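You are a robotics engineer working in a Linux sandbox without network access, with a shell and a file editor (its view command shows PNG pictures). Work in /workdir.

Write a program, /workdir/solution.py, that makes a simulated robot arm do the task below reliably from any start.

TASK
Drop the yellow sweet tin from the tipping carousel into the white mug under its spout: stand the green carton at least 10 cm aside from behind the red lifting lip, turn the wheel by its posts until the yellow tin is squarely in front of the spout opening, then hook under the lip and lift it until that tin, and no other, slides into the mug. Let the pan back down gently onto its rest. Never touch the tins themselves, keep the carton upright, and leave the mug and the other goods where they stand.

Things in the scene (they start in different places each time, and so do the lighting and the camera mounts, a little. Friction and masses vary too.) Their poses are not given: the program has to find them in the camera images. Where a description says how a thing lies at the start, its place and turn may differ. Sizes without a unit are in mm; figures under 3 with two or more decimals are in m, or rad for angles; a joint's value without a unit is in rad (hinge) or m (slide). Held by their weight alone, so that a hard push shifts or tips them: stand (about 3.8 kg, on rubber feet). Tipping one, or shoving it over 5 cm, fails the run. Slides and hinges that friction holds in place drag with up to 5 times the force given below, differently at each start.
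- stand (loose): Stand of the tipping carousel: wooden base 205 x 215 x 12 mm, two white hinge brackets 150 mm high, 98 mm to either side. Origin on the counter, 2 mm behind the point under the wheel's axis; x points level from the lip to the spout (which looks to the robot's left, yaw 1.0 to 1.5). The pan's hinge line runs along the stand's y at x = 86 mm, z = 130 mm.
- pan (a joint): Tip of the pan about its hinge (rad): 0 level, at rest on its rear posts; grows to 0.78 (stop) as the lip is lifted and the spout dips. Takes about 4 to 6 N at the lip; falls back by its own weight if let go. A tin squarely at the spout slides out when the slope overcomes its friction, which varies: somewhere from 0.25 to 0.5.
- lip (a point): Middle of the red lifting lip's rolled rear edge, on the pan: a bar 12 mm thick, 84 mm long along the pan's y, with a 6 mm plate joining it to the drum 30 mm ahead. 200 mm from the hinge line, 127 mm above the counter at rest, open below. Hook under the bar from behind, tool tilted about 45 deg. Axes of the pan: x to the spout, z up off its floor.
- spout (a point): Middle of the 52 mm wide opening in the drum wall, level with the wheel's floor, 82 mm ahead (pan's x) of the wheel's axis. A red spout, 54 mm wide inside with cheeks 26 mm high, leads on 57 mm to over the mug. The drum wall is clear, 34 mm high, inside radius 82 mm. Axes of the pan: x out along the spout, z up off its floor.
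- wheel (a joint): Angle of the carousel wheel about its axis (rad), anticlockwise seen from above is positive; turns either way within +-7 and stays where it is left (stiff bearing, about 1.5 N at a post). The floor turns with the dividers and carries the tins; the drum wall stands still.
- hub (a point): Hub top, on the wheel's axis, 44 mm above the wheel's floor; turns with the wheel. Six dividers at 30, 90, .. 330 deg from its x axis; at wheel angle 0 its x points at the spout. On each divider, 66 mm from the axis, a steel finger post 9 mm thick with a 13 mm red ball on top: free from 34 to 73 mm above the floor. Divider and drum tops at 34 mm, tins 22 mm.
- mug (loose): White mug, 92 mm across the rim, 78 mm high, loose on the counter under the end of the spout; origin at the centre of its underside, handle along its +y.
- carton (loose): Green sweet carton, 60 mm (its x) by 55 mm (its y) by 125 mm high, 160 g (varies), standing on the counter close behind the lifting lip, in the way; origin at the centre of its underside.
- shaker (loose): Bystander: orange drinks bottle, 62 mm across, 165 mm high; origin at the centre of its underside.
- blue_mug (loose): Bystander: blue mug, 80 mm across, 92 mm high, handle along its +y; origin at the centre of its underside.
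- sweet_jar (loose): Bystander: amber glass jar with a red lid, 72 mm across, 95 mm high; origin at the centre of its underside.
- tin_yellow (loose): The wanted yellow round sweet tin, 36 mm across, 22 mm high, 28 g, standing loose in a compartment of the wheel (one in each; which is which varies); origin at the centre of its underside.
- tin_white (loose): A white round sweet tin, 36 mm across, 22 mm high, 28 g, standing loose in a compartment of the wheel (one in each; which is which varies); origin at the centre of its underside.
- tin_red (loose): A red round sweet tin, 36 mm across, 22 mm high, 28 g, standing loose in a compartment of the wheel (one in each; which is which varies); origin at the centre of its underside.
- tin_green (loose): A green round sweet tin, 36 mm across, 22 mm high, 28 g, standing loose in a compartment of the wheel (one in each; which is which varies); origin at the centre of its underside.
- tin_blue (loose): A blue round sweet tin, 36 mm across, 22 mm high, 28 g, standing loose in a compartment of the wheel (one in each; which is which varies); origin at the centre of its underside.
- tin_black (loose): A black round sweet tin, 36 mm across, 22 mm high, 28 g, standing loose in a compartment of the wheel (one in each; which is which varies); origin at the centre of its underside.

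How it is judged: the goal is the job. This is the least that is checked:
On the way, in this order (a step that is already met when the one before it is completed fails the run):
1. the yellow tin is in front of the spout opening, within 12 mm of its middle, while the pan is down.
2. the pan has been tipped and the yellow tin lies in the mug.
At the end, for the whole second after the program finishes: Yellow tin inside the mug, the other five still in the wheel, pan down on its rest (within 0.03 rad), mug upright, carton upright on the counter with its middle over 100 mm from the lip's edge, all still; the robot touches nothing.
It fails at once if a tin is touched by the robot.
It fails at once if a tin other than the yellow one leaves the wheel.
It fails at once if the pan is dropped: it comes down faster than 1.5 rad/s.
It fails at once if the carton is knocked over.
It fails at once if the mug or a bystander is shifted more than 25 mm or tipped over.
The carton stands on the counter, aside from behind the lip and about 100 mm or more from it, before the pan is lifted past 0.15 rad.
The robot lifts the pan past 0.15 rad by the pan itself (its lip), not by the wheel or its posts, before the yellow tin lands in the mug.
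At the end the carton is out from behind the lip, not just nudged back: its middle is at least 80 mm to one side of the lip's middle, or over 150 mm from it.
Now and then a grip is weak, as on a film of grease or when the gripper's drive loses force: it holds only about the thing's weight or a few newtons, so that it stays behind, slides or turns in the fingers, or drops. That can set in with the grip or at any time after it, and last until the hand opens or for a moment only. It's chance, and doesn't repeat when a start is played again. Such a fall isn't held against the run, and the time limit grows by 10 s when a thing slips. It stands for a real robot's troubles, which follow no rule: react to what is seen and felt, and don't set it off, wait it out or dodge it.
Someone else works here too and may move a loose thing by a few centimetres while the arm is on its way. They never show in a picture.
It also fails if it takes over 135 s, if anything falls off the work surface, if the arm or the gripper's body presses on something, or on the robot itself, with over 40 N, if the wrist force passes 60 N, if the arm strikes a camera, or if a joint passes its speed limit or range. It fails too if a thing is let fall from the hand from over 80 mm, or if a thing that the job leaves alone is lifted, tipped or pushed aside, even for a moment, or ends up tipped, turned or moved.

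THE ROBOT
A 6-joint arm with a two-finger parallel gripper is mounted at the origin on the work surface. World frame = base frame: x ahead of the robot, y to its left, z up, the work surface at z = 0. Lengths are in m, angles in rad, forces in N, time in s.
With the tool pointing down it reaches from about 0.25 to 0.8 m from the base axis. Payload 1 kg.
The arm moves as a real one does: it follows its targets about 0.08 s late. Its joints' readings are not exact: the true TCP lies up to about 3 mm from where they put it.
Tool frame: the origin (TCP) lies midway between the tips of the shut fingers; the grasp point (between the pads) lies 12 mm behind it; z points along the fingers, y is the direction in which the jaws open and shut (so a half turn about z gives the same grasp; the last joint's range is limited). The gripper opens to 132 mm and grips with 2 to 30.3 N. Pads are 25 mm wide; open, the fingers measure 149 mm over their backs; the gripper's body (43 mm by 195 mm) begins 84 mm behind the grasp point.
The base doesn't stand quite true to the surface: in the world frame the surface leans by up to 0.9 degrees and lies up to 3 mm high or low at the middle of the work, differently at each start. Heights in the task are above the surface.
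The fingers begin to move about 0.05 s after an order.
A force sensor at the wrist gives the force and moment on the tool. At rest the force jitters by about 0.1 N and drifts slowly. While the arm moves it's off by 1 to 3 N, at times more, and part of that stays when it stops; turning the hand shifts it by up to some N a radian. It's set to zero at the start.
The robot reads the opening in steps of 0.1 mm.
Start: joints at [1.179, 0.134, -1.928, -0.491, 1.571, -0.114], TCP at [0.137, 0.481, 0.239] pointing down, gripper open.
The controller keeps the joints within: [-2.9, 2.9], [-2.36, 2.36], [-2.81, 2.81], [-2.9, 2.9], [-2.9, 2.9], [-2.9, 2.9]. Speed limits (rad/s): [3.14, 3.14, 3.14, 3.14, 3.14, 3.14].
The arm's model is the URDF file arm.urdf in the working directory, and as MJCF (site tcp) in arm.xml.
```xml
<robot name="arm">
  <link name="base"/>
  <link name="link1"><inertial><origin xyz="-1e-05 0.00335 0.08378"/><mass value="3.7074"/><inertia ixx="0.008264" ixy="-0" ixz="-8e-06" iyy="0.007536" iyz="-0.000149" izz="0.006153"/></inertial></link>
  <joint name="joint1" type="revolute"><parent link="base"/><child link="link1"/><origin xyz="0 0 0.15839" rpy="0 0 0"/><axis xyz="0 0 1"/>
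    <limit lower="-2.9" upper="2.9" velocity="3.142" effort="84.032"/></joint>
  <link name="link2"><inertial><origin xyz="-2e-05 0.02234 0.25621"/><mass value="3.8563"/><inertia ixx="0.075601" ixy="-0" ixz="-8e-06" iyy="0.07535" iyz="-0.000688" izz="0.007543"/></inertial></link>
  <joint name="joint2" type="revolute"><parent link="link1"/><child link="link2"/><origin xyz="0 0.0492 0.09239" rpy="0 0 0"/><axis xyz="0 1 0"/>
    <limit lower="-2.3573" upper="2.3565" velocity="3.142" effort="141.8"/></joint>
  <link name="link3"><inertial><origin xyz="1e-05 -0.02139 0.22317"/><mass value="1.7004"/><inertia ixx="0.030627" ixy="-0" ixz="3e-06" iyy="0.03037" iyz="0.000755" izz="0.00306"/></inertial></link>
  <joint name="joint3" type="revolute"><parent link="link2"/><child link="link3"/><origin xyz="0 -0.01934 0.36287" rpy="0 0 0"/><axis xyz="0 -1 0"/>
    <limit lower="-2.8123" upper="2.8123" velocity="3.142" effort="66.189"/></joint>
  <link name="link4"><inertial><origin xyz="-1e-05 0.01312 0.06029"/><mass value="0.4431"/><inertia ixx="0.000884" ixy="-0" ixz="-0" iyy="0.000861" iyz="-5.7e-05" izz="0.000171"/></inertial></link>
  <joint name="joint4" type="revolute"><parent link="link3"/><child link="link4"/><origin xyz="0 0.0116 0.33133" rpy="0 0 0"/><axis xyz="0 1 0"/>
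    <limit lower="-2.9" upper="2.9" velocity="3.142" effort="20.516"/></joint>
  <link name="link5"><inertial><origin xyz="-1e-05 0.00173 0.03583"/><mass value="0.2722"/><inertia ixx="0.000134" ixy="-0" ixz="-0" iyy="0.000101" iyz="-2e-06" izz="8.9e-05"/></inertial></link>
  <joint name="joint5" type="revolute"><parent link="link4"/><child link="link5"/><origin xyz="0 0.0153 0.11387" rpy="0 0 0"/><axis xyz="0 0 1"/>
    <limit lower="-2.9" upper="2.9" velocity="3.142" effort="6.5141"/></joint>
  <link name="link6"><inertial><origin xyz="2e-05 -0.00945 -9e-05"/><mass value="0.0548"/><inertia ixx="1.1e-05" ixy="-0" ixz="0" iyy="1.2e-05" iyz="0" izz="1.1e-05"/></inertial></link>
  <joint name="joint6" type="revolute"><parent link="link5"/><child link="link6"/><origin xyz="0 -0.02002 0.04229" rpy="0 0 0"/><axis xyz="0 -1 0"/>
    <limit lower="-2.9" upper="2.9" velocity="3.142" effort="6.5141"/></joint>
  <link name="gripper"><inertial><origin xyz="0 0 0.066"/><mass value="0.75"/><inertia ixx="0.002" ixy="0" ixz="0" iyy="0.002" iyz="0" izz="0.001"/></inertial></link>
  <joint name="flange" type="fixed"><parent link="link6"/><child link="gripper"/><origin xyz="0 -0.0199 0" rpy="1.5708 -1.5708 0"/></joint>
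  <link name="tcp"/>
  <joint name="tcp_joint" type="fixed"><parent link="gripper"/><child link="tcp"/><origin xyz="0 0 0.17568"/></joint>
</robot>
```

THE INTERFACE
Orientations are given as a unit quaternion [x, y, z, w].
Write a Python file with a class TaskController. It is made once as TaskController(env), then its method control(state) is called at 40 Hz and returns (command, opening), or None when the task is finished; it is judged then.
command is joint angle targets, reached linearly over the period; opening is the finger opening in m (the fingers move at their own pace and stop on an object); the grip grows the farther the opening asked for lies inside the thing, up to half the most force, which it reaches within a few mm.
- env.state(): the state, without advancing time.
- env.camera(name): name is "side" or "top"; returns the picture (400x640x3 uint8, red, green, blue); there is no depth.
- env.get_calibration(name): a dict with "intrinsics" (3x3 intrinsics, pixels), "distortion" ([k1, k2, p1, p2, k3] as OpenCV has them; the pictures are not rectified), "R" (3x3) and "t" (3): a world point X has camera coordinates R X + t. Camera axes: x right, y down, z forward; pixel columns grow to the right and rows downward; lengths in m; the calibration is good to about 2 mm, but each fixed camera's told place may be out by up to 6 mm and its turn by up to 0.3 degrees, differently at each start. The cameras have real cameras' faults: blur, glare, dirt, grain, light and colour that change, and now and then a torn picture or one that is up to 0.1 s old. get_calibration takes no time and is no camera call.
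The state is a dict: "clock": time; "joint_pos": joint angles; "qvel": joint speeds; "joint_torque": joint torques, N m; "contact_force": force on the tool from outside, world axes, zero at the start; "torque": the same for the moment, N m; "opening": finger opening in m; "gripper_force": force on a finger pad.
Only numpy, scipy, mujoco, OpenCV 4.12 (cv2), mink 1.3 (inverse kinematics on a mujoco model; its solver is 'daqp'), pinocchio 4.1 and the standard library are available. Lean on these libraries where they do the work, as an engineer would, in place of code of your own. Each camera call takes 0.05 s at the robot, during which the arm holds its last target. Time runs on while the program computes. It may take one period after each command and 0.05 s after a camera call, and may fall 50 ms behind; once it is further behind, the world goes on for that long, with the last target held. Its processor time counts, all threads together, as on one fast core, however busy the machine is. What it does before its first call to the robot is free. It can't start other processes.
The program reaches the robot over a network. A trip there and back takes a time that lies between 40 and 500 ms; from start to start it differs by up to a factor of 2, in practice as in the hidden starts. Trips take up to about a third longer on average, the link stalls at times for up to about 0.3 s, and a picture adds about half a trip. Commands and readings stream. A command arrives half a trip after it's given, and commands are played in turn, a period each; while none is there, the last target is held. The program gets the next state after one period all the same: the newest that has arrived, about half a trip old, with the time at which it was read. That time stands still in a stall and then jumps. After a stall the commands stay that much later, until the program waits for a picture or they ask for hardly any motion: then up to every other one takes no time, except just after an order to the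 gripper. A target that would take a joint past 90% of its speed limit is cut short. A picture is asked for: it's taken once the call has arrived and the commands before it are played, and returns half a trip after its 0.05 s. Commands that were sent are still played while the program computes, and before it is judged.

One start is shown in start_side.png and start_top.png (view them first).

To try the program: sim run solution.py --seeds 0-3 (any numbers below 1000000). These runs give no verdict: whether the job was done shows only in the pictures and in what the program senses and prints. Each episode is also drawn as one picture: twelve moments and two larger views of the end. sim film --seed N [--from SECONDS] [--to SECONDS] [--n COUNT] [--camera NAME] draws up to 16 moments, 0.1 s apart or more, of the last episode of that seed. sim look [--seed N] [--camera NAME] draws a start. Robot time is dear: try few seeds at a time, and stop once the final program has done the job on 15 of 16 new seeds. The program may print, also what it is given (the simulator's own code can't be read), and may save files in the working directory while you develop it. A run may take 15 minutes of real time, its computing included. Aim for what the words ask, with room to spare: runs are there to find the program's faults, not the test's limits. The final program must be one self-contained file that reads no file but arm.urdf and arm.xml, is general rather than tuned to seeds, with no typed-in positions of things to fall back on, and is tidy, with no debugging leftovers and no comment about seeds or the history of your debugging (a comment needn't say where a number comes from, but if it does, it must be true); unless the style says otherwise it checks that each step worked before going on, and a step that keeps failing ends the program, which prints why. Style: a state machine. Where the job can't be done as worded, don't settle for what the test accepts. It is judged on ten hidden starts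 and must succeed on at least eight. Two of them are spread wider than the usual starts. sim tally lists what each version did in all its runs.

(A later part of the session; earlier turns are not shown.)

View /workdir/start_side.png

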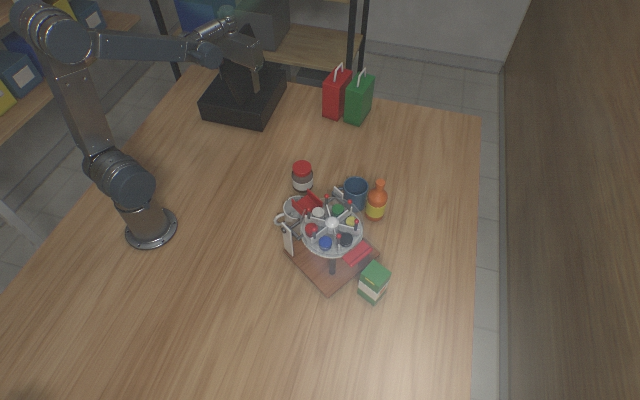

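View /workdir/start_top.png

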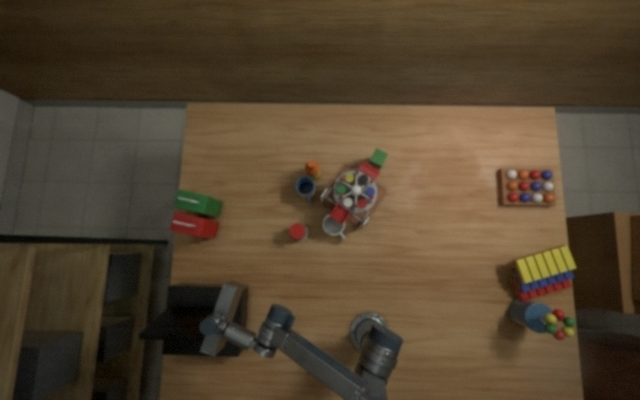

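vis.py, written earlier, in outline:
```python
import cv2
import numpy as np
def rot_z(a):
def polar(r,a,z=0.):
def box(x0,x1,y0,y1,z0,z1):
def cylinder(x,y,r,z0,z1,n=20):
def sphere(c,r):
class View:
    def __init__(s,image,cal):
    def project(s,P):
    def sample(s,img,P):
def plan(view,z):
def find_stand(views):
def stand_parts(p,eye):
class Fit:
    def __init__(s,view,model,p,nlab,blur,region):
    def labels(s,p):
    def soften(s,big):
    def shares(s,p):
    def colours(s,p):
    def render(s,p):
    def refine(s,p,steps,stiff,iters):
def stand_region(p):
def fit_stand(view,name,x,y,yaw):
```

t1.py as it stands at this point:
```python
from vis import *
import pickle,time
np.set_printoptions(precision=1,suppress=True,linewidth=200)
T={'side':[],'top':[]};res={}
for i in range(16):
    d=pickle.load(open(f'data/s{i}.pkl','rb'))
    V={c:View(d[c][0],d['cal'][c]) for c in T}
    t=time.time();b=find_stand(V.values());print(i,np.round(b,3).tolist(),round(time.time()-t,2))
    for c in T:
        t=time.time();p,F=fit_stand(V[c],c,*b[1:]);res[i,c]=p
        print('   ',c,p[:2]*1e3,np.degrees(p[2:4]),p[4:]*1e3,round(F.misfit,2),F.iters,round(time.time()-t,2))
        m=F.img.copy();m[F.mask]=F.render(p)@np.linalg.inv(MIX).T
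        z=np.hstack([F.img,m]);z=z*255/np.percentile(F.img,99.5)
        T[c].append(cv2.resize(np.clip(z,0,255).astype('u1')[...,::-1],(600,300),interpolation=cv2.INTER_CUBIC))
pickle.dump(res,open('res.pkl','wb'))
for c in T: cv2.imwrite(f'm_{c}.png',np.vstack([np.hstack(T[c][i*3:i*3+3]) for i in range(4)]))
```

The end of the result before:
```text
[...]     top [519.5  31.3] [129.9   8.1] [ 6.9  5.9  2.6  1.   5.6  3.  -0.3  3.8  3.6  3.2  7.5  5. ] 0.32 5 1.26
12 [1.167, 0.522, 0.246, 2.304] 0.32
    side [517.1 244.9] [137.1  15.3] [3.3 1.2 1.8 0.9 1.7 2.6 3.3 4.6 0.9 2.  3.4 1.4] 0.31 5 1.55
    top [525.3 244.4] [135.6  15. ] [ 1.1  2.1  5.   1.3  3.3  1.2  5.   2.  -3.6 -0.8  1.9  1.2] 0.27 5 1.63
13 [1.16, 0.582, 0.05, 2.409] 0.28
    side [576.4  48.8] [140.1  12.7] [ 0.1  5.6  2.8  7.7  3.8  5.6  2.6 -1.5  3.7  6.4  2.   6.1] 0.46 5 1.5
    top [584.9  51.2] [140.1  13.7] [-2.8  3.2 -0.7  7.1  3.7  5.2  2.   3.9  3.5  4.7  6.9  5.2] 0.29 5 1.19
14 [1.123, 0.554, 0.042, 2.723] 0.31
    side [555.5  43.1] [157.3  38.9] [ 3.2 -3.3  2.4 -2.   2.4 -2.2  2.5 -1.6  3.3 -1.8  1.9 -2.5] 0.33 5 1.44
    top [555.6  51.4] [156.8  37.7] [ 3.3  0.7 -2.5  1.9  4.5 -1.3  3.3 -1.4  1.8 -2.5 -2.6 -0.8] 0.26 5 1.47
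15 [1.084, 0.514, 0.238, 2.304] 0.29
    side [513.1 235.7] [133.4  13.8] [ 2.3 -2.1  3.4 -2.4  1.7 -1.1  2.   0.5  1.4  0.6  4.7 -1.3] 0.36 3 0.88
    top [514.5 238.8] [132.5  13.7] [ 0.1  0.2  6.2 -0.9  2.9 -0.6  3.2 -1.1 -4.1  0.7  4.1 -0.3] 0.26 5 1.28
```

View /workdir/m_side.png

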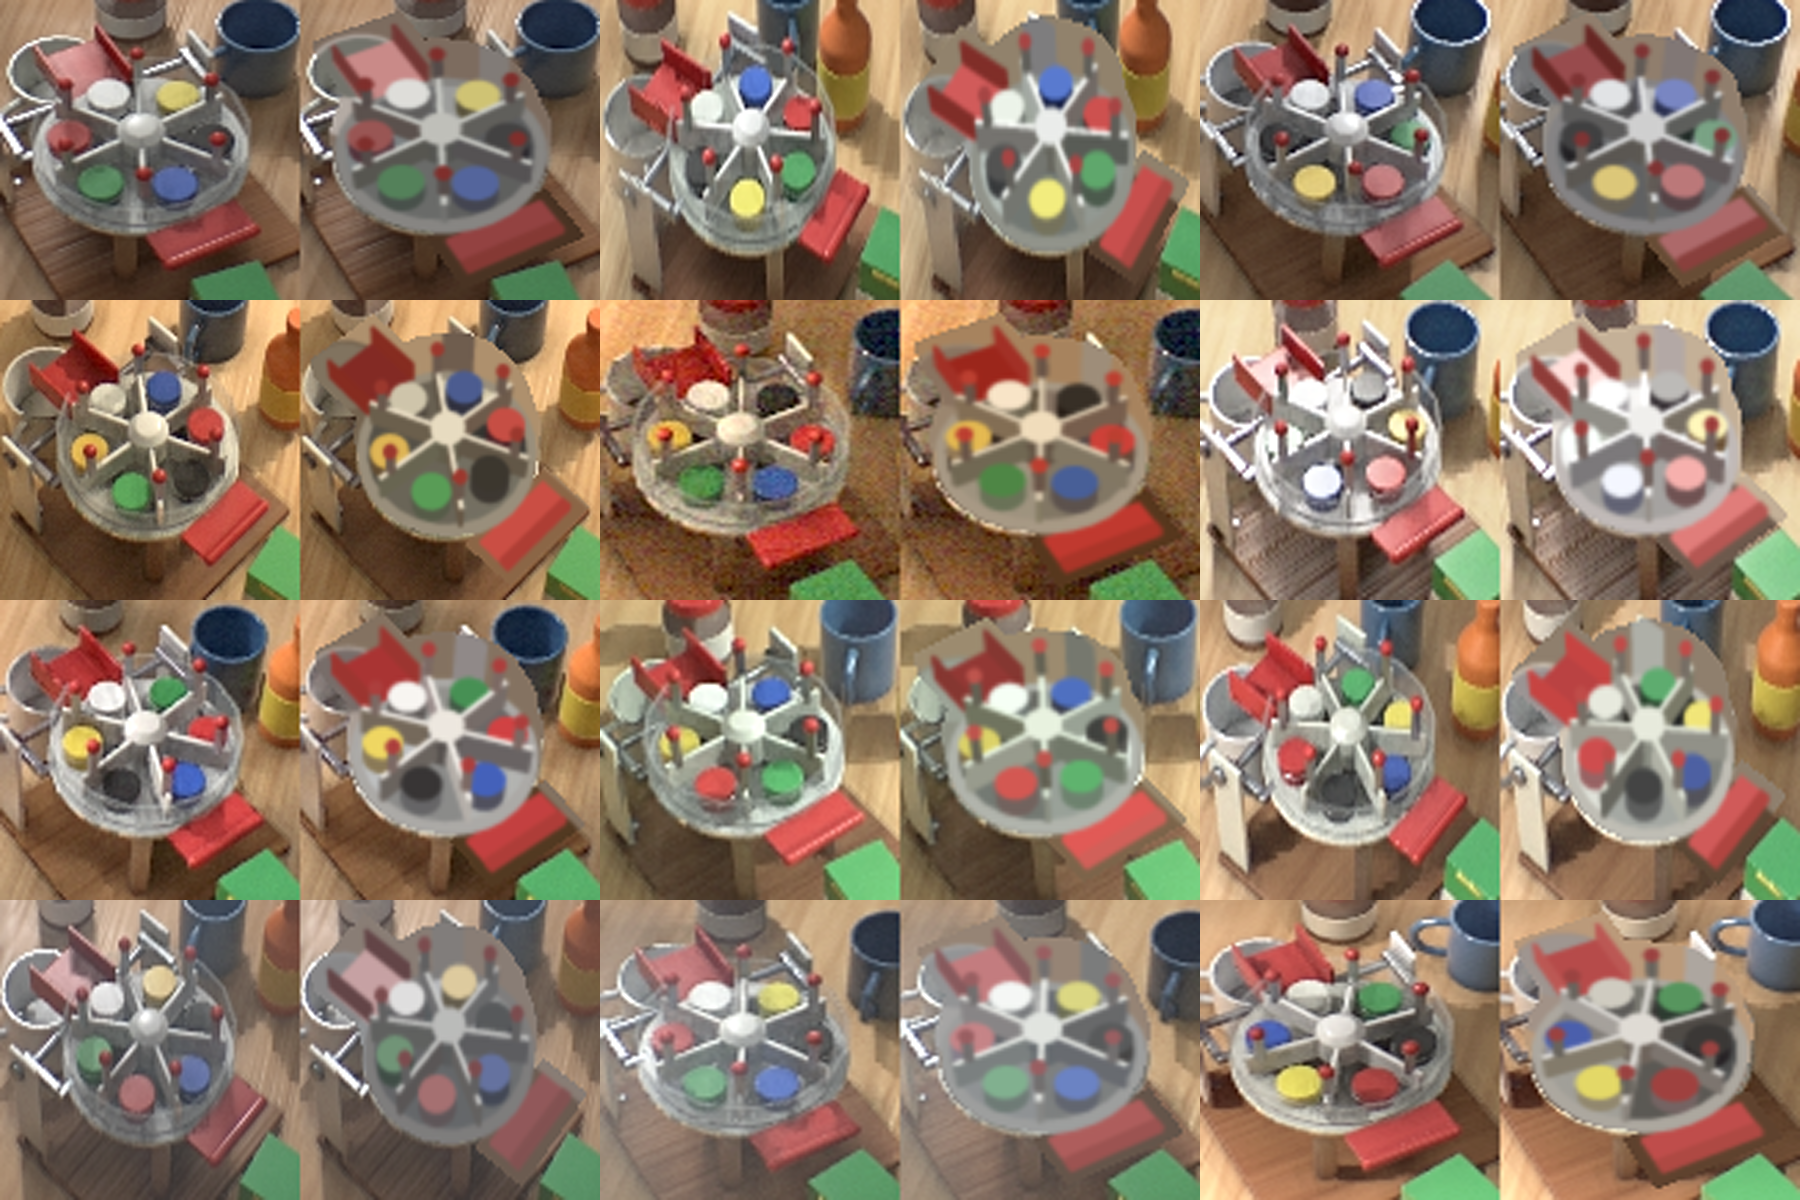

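```bash
cd /workdir; cat > reach.py <<'E'
import numpy as np,pickle
res=pickle.load(open('res.pkl','rb'))
def span(p,a):
    W=p-.2156*a; r=np.sqrt(W[0]**2+W[1]**2-.0568**2); az=np.arctan2(W[1],W[0])-np.arctan2(.0568,r)
    ar=a[0]*np.cos(az)+a[1]*np.sin(az); T=np.arctan2(-ar,-a[2])
    return np.hypot(r-.156*np.cos(T),W[2]+.156*np.sin(T)-.2508)
print('max',.36287+.33133, 'elbow .35:',np.sqrt(.36287**2+.33133**2+2*.36287*.33133*np.cos(.35)))
for i in range(16):
    x,y,yaw=res[i,'top'][:3];u=np.array([np.cos(yaw),np.sin(yaw),0])
    p=np.array([x,y,.11])-u*.14
    o=[]
    for T,s in((45,0),(45,-15),(45,-30),(38,0),(38,-15),(38,-30),(32,0),(32,-30)):
        T=np.radians(T);b=yaw+np.radians(s)
        o.append(span(p,np.array([np.sin(T)*np.cos(b),np.sin(T)*np.sin(b),-np.cos(T)])))
    print(i,round(np.hypot(*p[:2]),3),round(yaw-np.arctan2(y,x),2),np.round(o,3))
E
python reach.py
cat > tune.py <<'E'
from vis import *
import vis,pickle
from multiprocessing import Pool
res=pickle.load(open('res.pkl','rb'))
Fs=[]
for i in range(16):
    d=pickle.load(open(f'data/s{i}.pkl','rb'))
    for c in('side','top'):
        p=res[i,c];Fs.append([Fit(View(d[c][0],d['cal'][c]),stand_parts,p,NLAB,BLUR[c],stand_region(p)),p,c])
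def ev(a):
    j,g,p,blur=a;G.update(g);F=Fs[j][0];F.blur=blur[Fs[j][2]];F.colours(p);return F.misfit
def rf(a):
    j,g,p,blur=a;G.update(g);F=Fs[j][0];F.blur=blur[Fs[j][2]];return F.refine(p,ALL,STIFF*.4,2)
P=[f[1] for f in Fs]
with Pool(4) as pool:
    cost=lambda:np.mean(pool.map(ev,[(j,dict(G),P[j],dict(BLUR)) for j in range(32)]))
    for rnd in range(4):
        b=cost()
        for D,k,st in [(G,k,.001 if k not in('base_x','mug_x','br_x','br_w') else .003) for k in G if k not in('lipz','tin_r','post_r')]+[(BLUR,'side',.1),(BLUR,'top',.1)]:
            for s in(st,-st):
                n=0
                while True:
                    D[k]+=s;c=cost()
                    if c<b-1e-5:b=c;n+=1
                    else:D[k]-=s;break
                if n:break
        P=pool.map(rf,[(j,dict(G),P[j],dict(BLUR)) for j in range(32)])
        print(round(b,4),{k:round(v,4) for k,v in G.items()},BLUR,flush=True)
print(np.median([p[4::2] for p in P]))
E
OMP_NUM_THREADS=1 python tune.py
```

```text
max 0.6942 elbow .35: 0.6836192191814094
0 0.659 2.33 [0.677 0.645 0.603 0.649 0.621 0.584 0.625 0.569]
1 0.646 2.44 [0.673 0.645 0.607 0.644 0.619 0.586 0.619 0.569]
2 0.713 2.15 [0.709 0.67  0.622 0.684 0.65  0.609 0.662 0.599]
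3 0.676 2.64 [0.715 0.693 0.661 0.685 0.665 0.637 0.659 0.617]
4 0.611 2.06 [0.604 0.565 0.516 0.579 0.544 0.503 0.558 0.494]
5 0.628 2.01 [0.614 0.572 0.522 0.59  0.553 0.511 0.57  0.503]
6 0.684 2.27 [0.695 0.661 0.617 0.668 0.638 0.6   0.645 0.587]
7 0.562 1.98 [0.551 0.51  0.461 0.527 0.491 0.449 0.506 0.44 ]
8 0.668 2.29 [0.682 0.648 0.605 0.654 0.625 0.587 0.631 0.573]
9 0.687 2.57 [0.721 0.697 0.662 0.692 0.67  0.639 0.666 0.62 ]
10 0.593 2.13 [0.596 0.559 0.513 0.57  0.537 0.498 0.548 0.486]
11 0.614 2.21 [0.623 0.588 0.544 0.596 0.565 0.527 0.574 0.514]
12 0.642 1.93 [0.616 0.571 0.52  0.593 0.555 0.512 0.575 0.506]
13 0.693 2.36 [0.712 0.68  0.638 0.684 0.656 0.62  0.66  0.605]
14 0.684 2.64 [0.723 0.701 0.669 0.693 0.673 0.645 0.666 0.625]
15 0.624 1.88 [0.592 0.546 0.495 0.57  0.531 0.487 0.552 0.483]
0.3244 {'floor': 0.13, 'base_x': 0.0, 'br_x': 0.08, 'br_w': 0.04, 'pan_r': 0.086, 'pan_t': 0.005, 'hub_r': 0.016, 'hub_h': 0.039, 'div_t': 0.003, 'div_r': 0.077, 'ball': 0.0675, 'lip0': -0.118, 'lip1': -0.083, 'lipz': 0.13, 'sp0': 0.083, 'sp1': 0.14, 'sp_w': 0.031, 'mug_x': 0.157, 'tin_r': 0.054, 'post_r': 0.066} {'side': 0.6, 'top': 1.6000000000000003}
0.3226 {'floor': 0.13, 'base_x': 0.0, 'br_x': 0.08, 'br_w': 0.04, 'pan_r': 0.086, 'pan_t': 0.004, 'hub_r': 0.016, 'hub_h': 0.039, 'div_t': 0.003, 'div_r': 0.077, 'ball': 0.0675, 'lip0': -0.117, 'lip1': -0.083, 'lipz': 0.13, 'sp0': 0.082, 'sp1': 0.14, 'sp_w': 0.03, 'mug_x': 0.157, 'tin_r': 0.054, 'post_r': 0.066} {'side': 0.6, 'top': 1.7000000000000004}
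0.322 {'floor': 0.13, 'base_x': 0.0, 'br_x': 0.077, 'br_w': 0.052, 'pan_r': 0.086, 'pan_t': 0.004, 'hub_r': 0.016, 'hub_h': 0.039, 'div_t': 0.003, 'div_r': 0.077, 'ball': 0.0675, 'lip0': -0.117, 'lip1': -0.083, 'lipz': 0.13, 'sp0': 0.082, 'sp1': 0.14, 'sp_w': 0.03, 'mug_x': 0.157, 'tin_r': 0.054, 'post_r': 0.066} {'side': 0.6, 'top': 1.7000000000000004}
0.3213 {'floor': 0.13, 'base_x': 0.0, 'br_x': 0.071, 'br_w': 0.076, 'pan_r': 0.086, 'pan_t': 0.004, 'hub_r': 0.016, 'hub_h': 0.039, 'div_t': 0.003, 'div_r': 0.077, 'ball': 0.0675, 'lip0': -0.117, 'lip1': -0.082, 'lipz': 0.13, 'sp0': 0.082, 'sp1': 0.14, 'sp_w': 0.03, 'mug_x': 0.157, 'tin_r': 0.054, 'post_r': 0.066} {'side': 0.6, 'top': 1.7000000000000004}
0.002843804523848218
```

```bash
cd /workdir; python - <<'E'
import pickle,cv2,numpy as np
T=[]
for i,c in((11,'side'),(14,'top'),(10,'side')):
    d=pickle.load(open(f'data/s{i}.pkl','rb'));a,b=[x.astype(float) for x in d[c][:2]]
    T.append(np.hstack([a,b,128+3*(a-b*a.mean()/b.mean())]))
cv2.imwrite('a.png',np.clip(np.vstack(T),0,255)[...,::-1].astype('u1'))
T=[]
for i in(1,5,7):
    d=pickle.load(open(f'data/s{i}.pkl','rb'));T.append(cv2.resize(d['side'][0][0:140,160:300],(600,600),interpolation=cv2.INTER_CUBIC))
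cv2.imwrite('b.png',(255*(np.hstack(T)/255)**.6)[...,::-1].astype('u1'))
E
```

View /workdir/a.png

View /workdir/b.png

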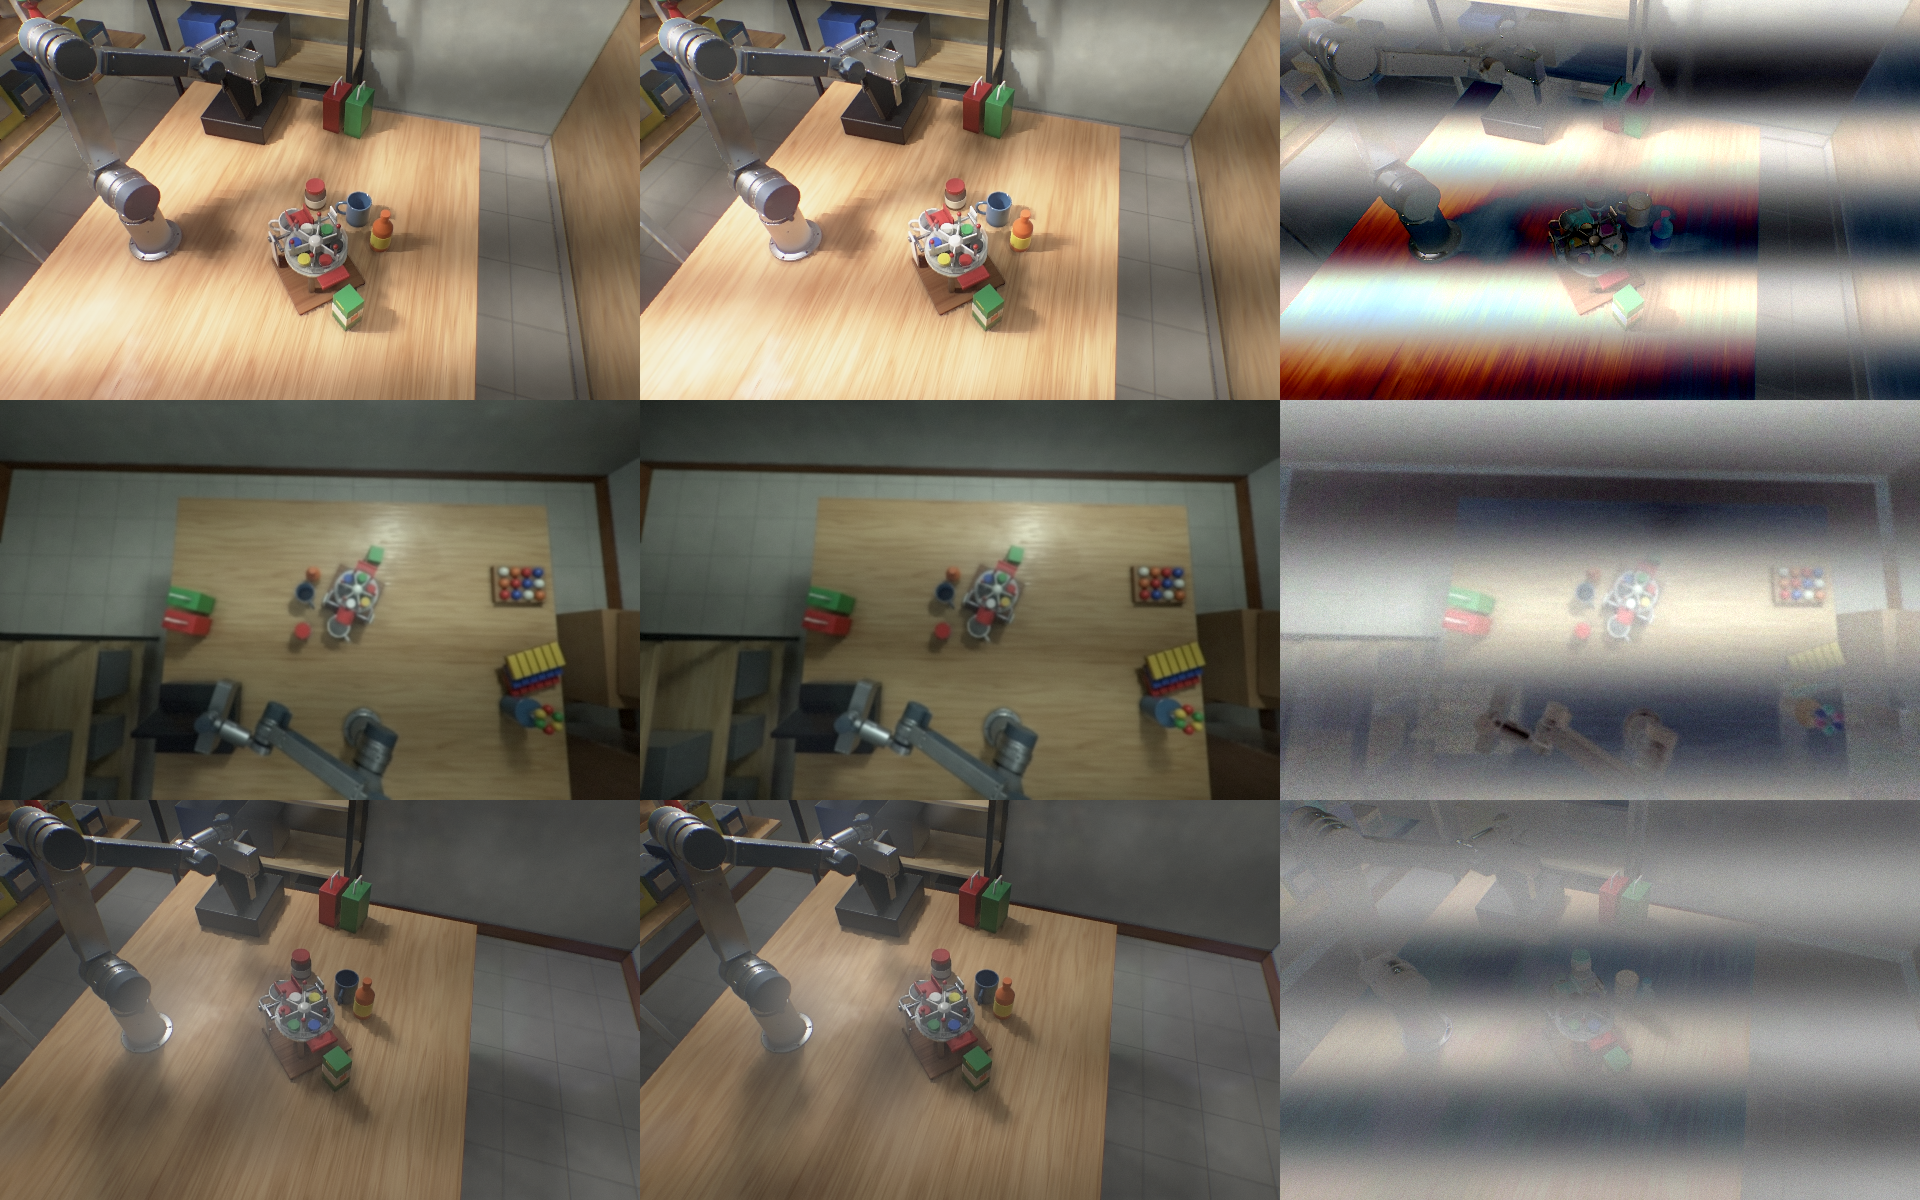

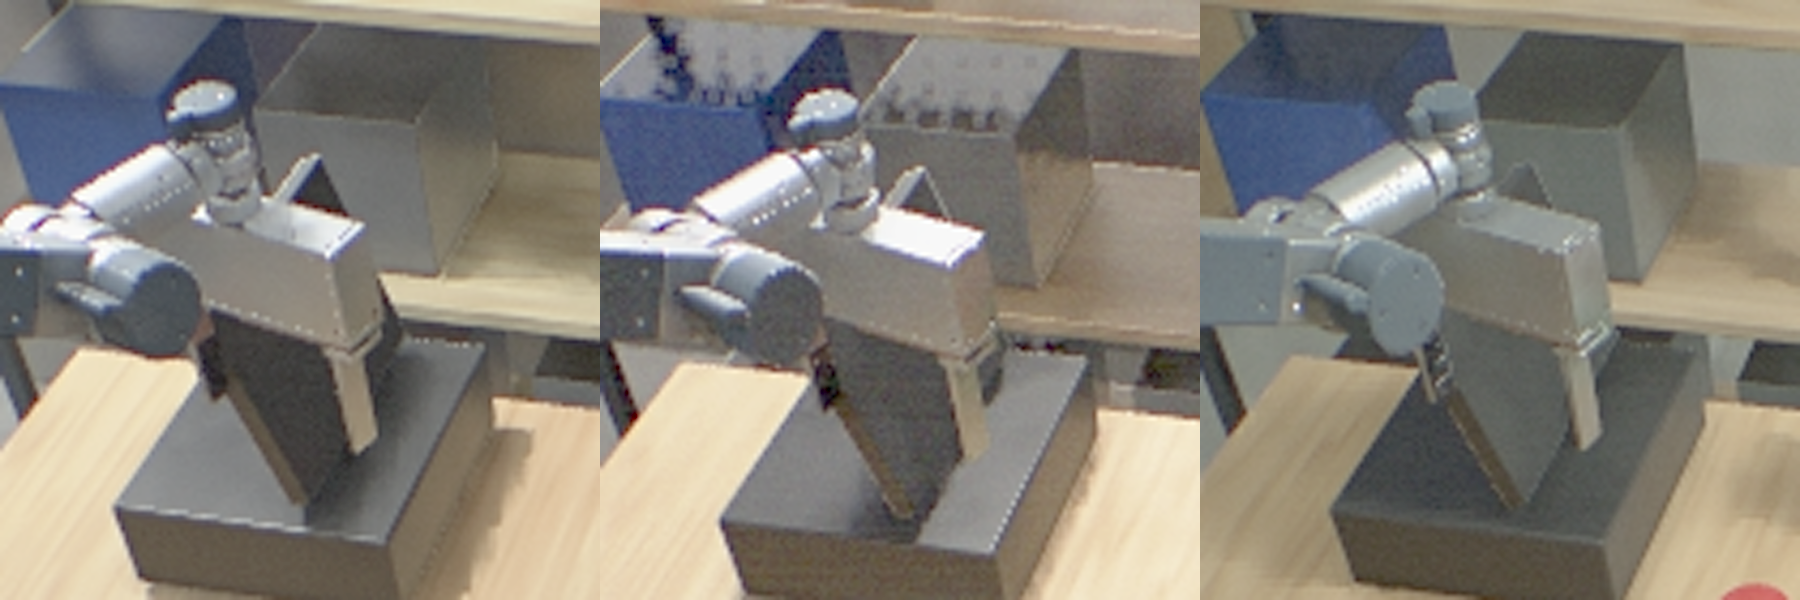

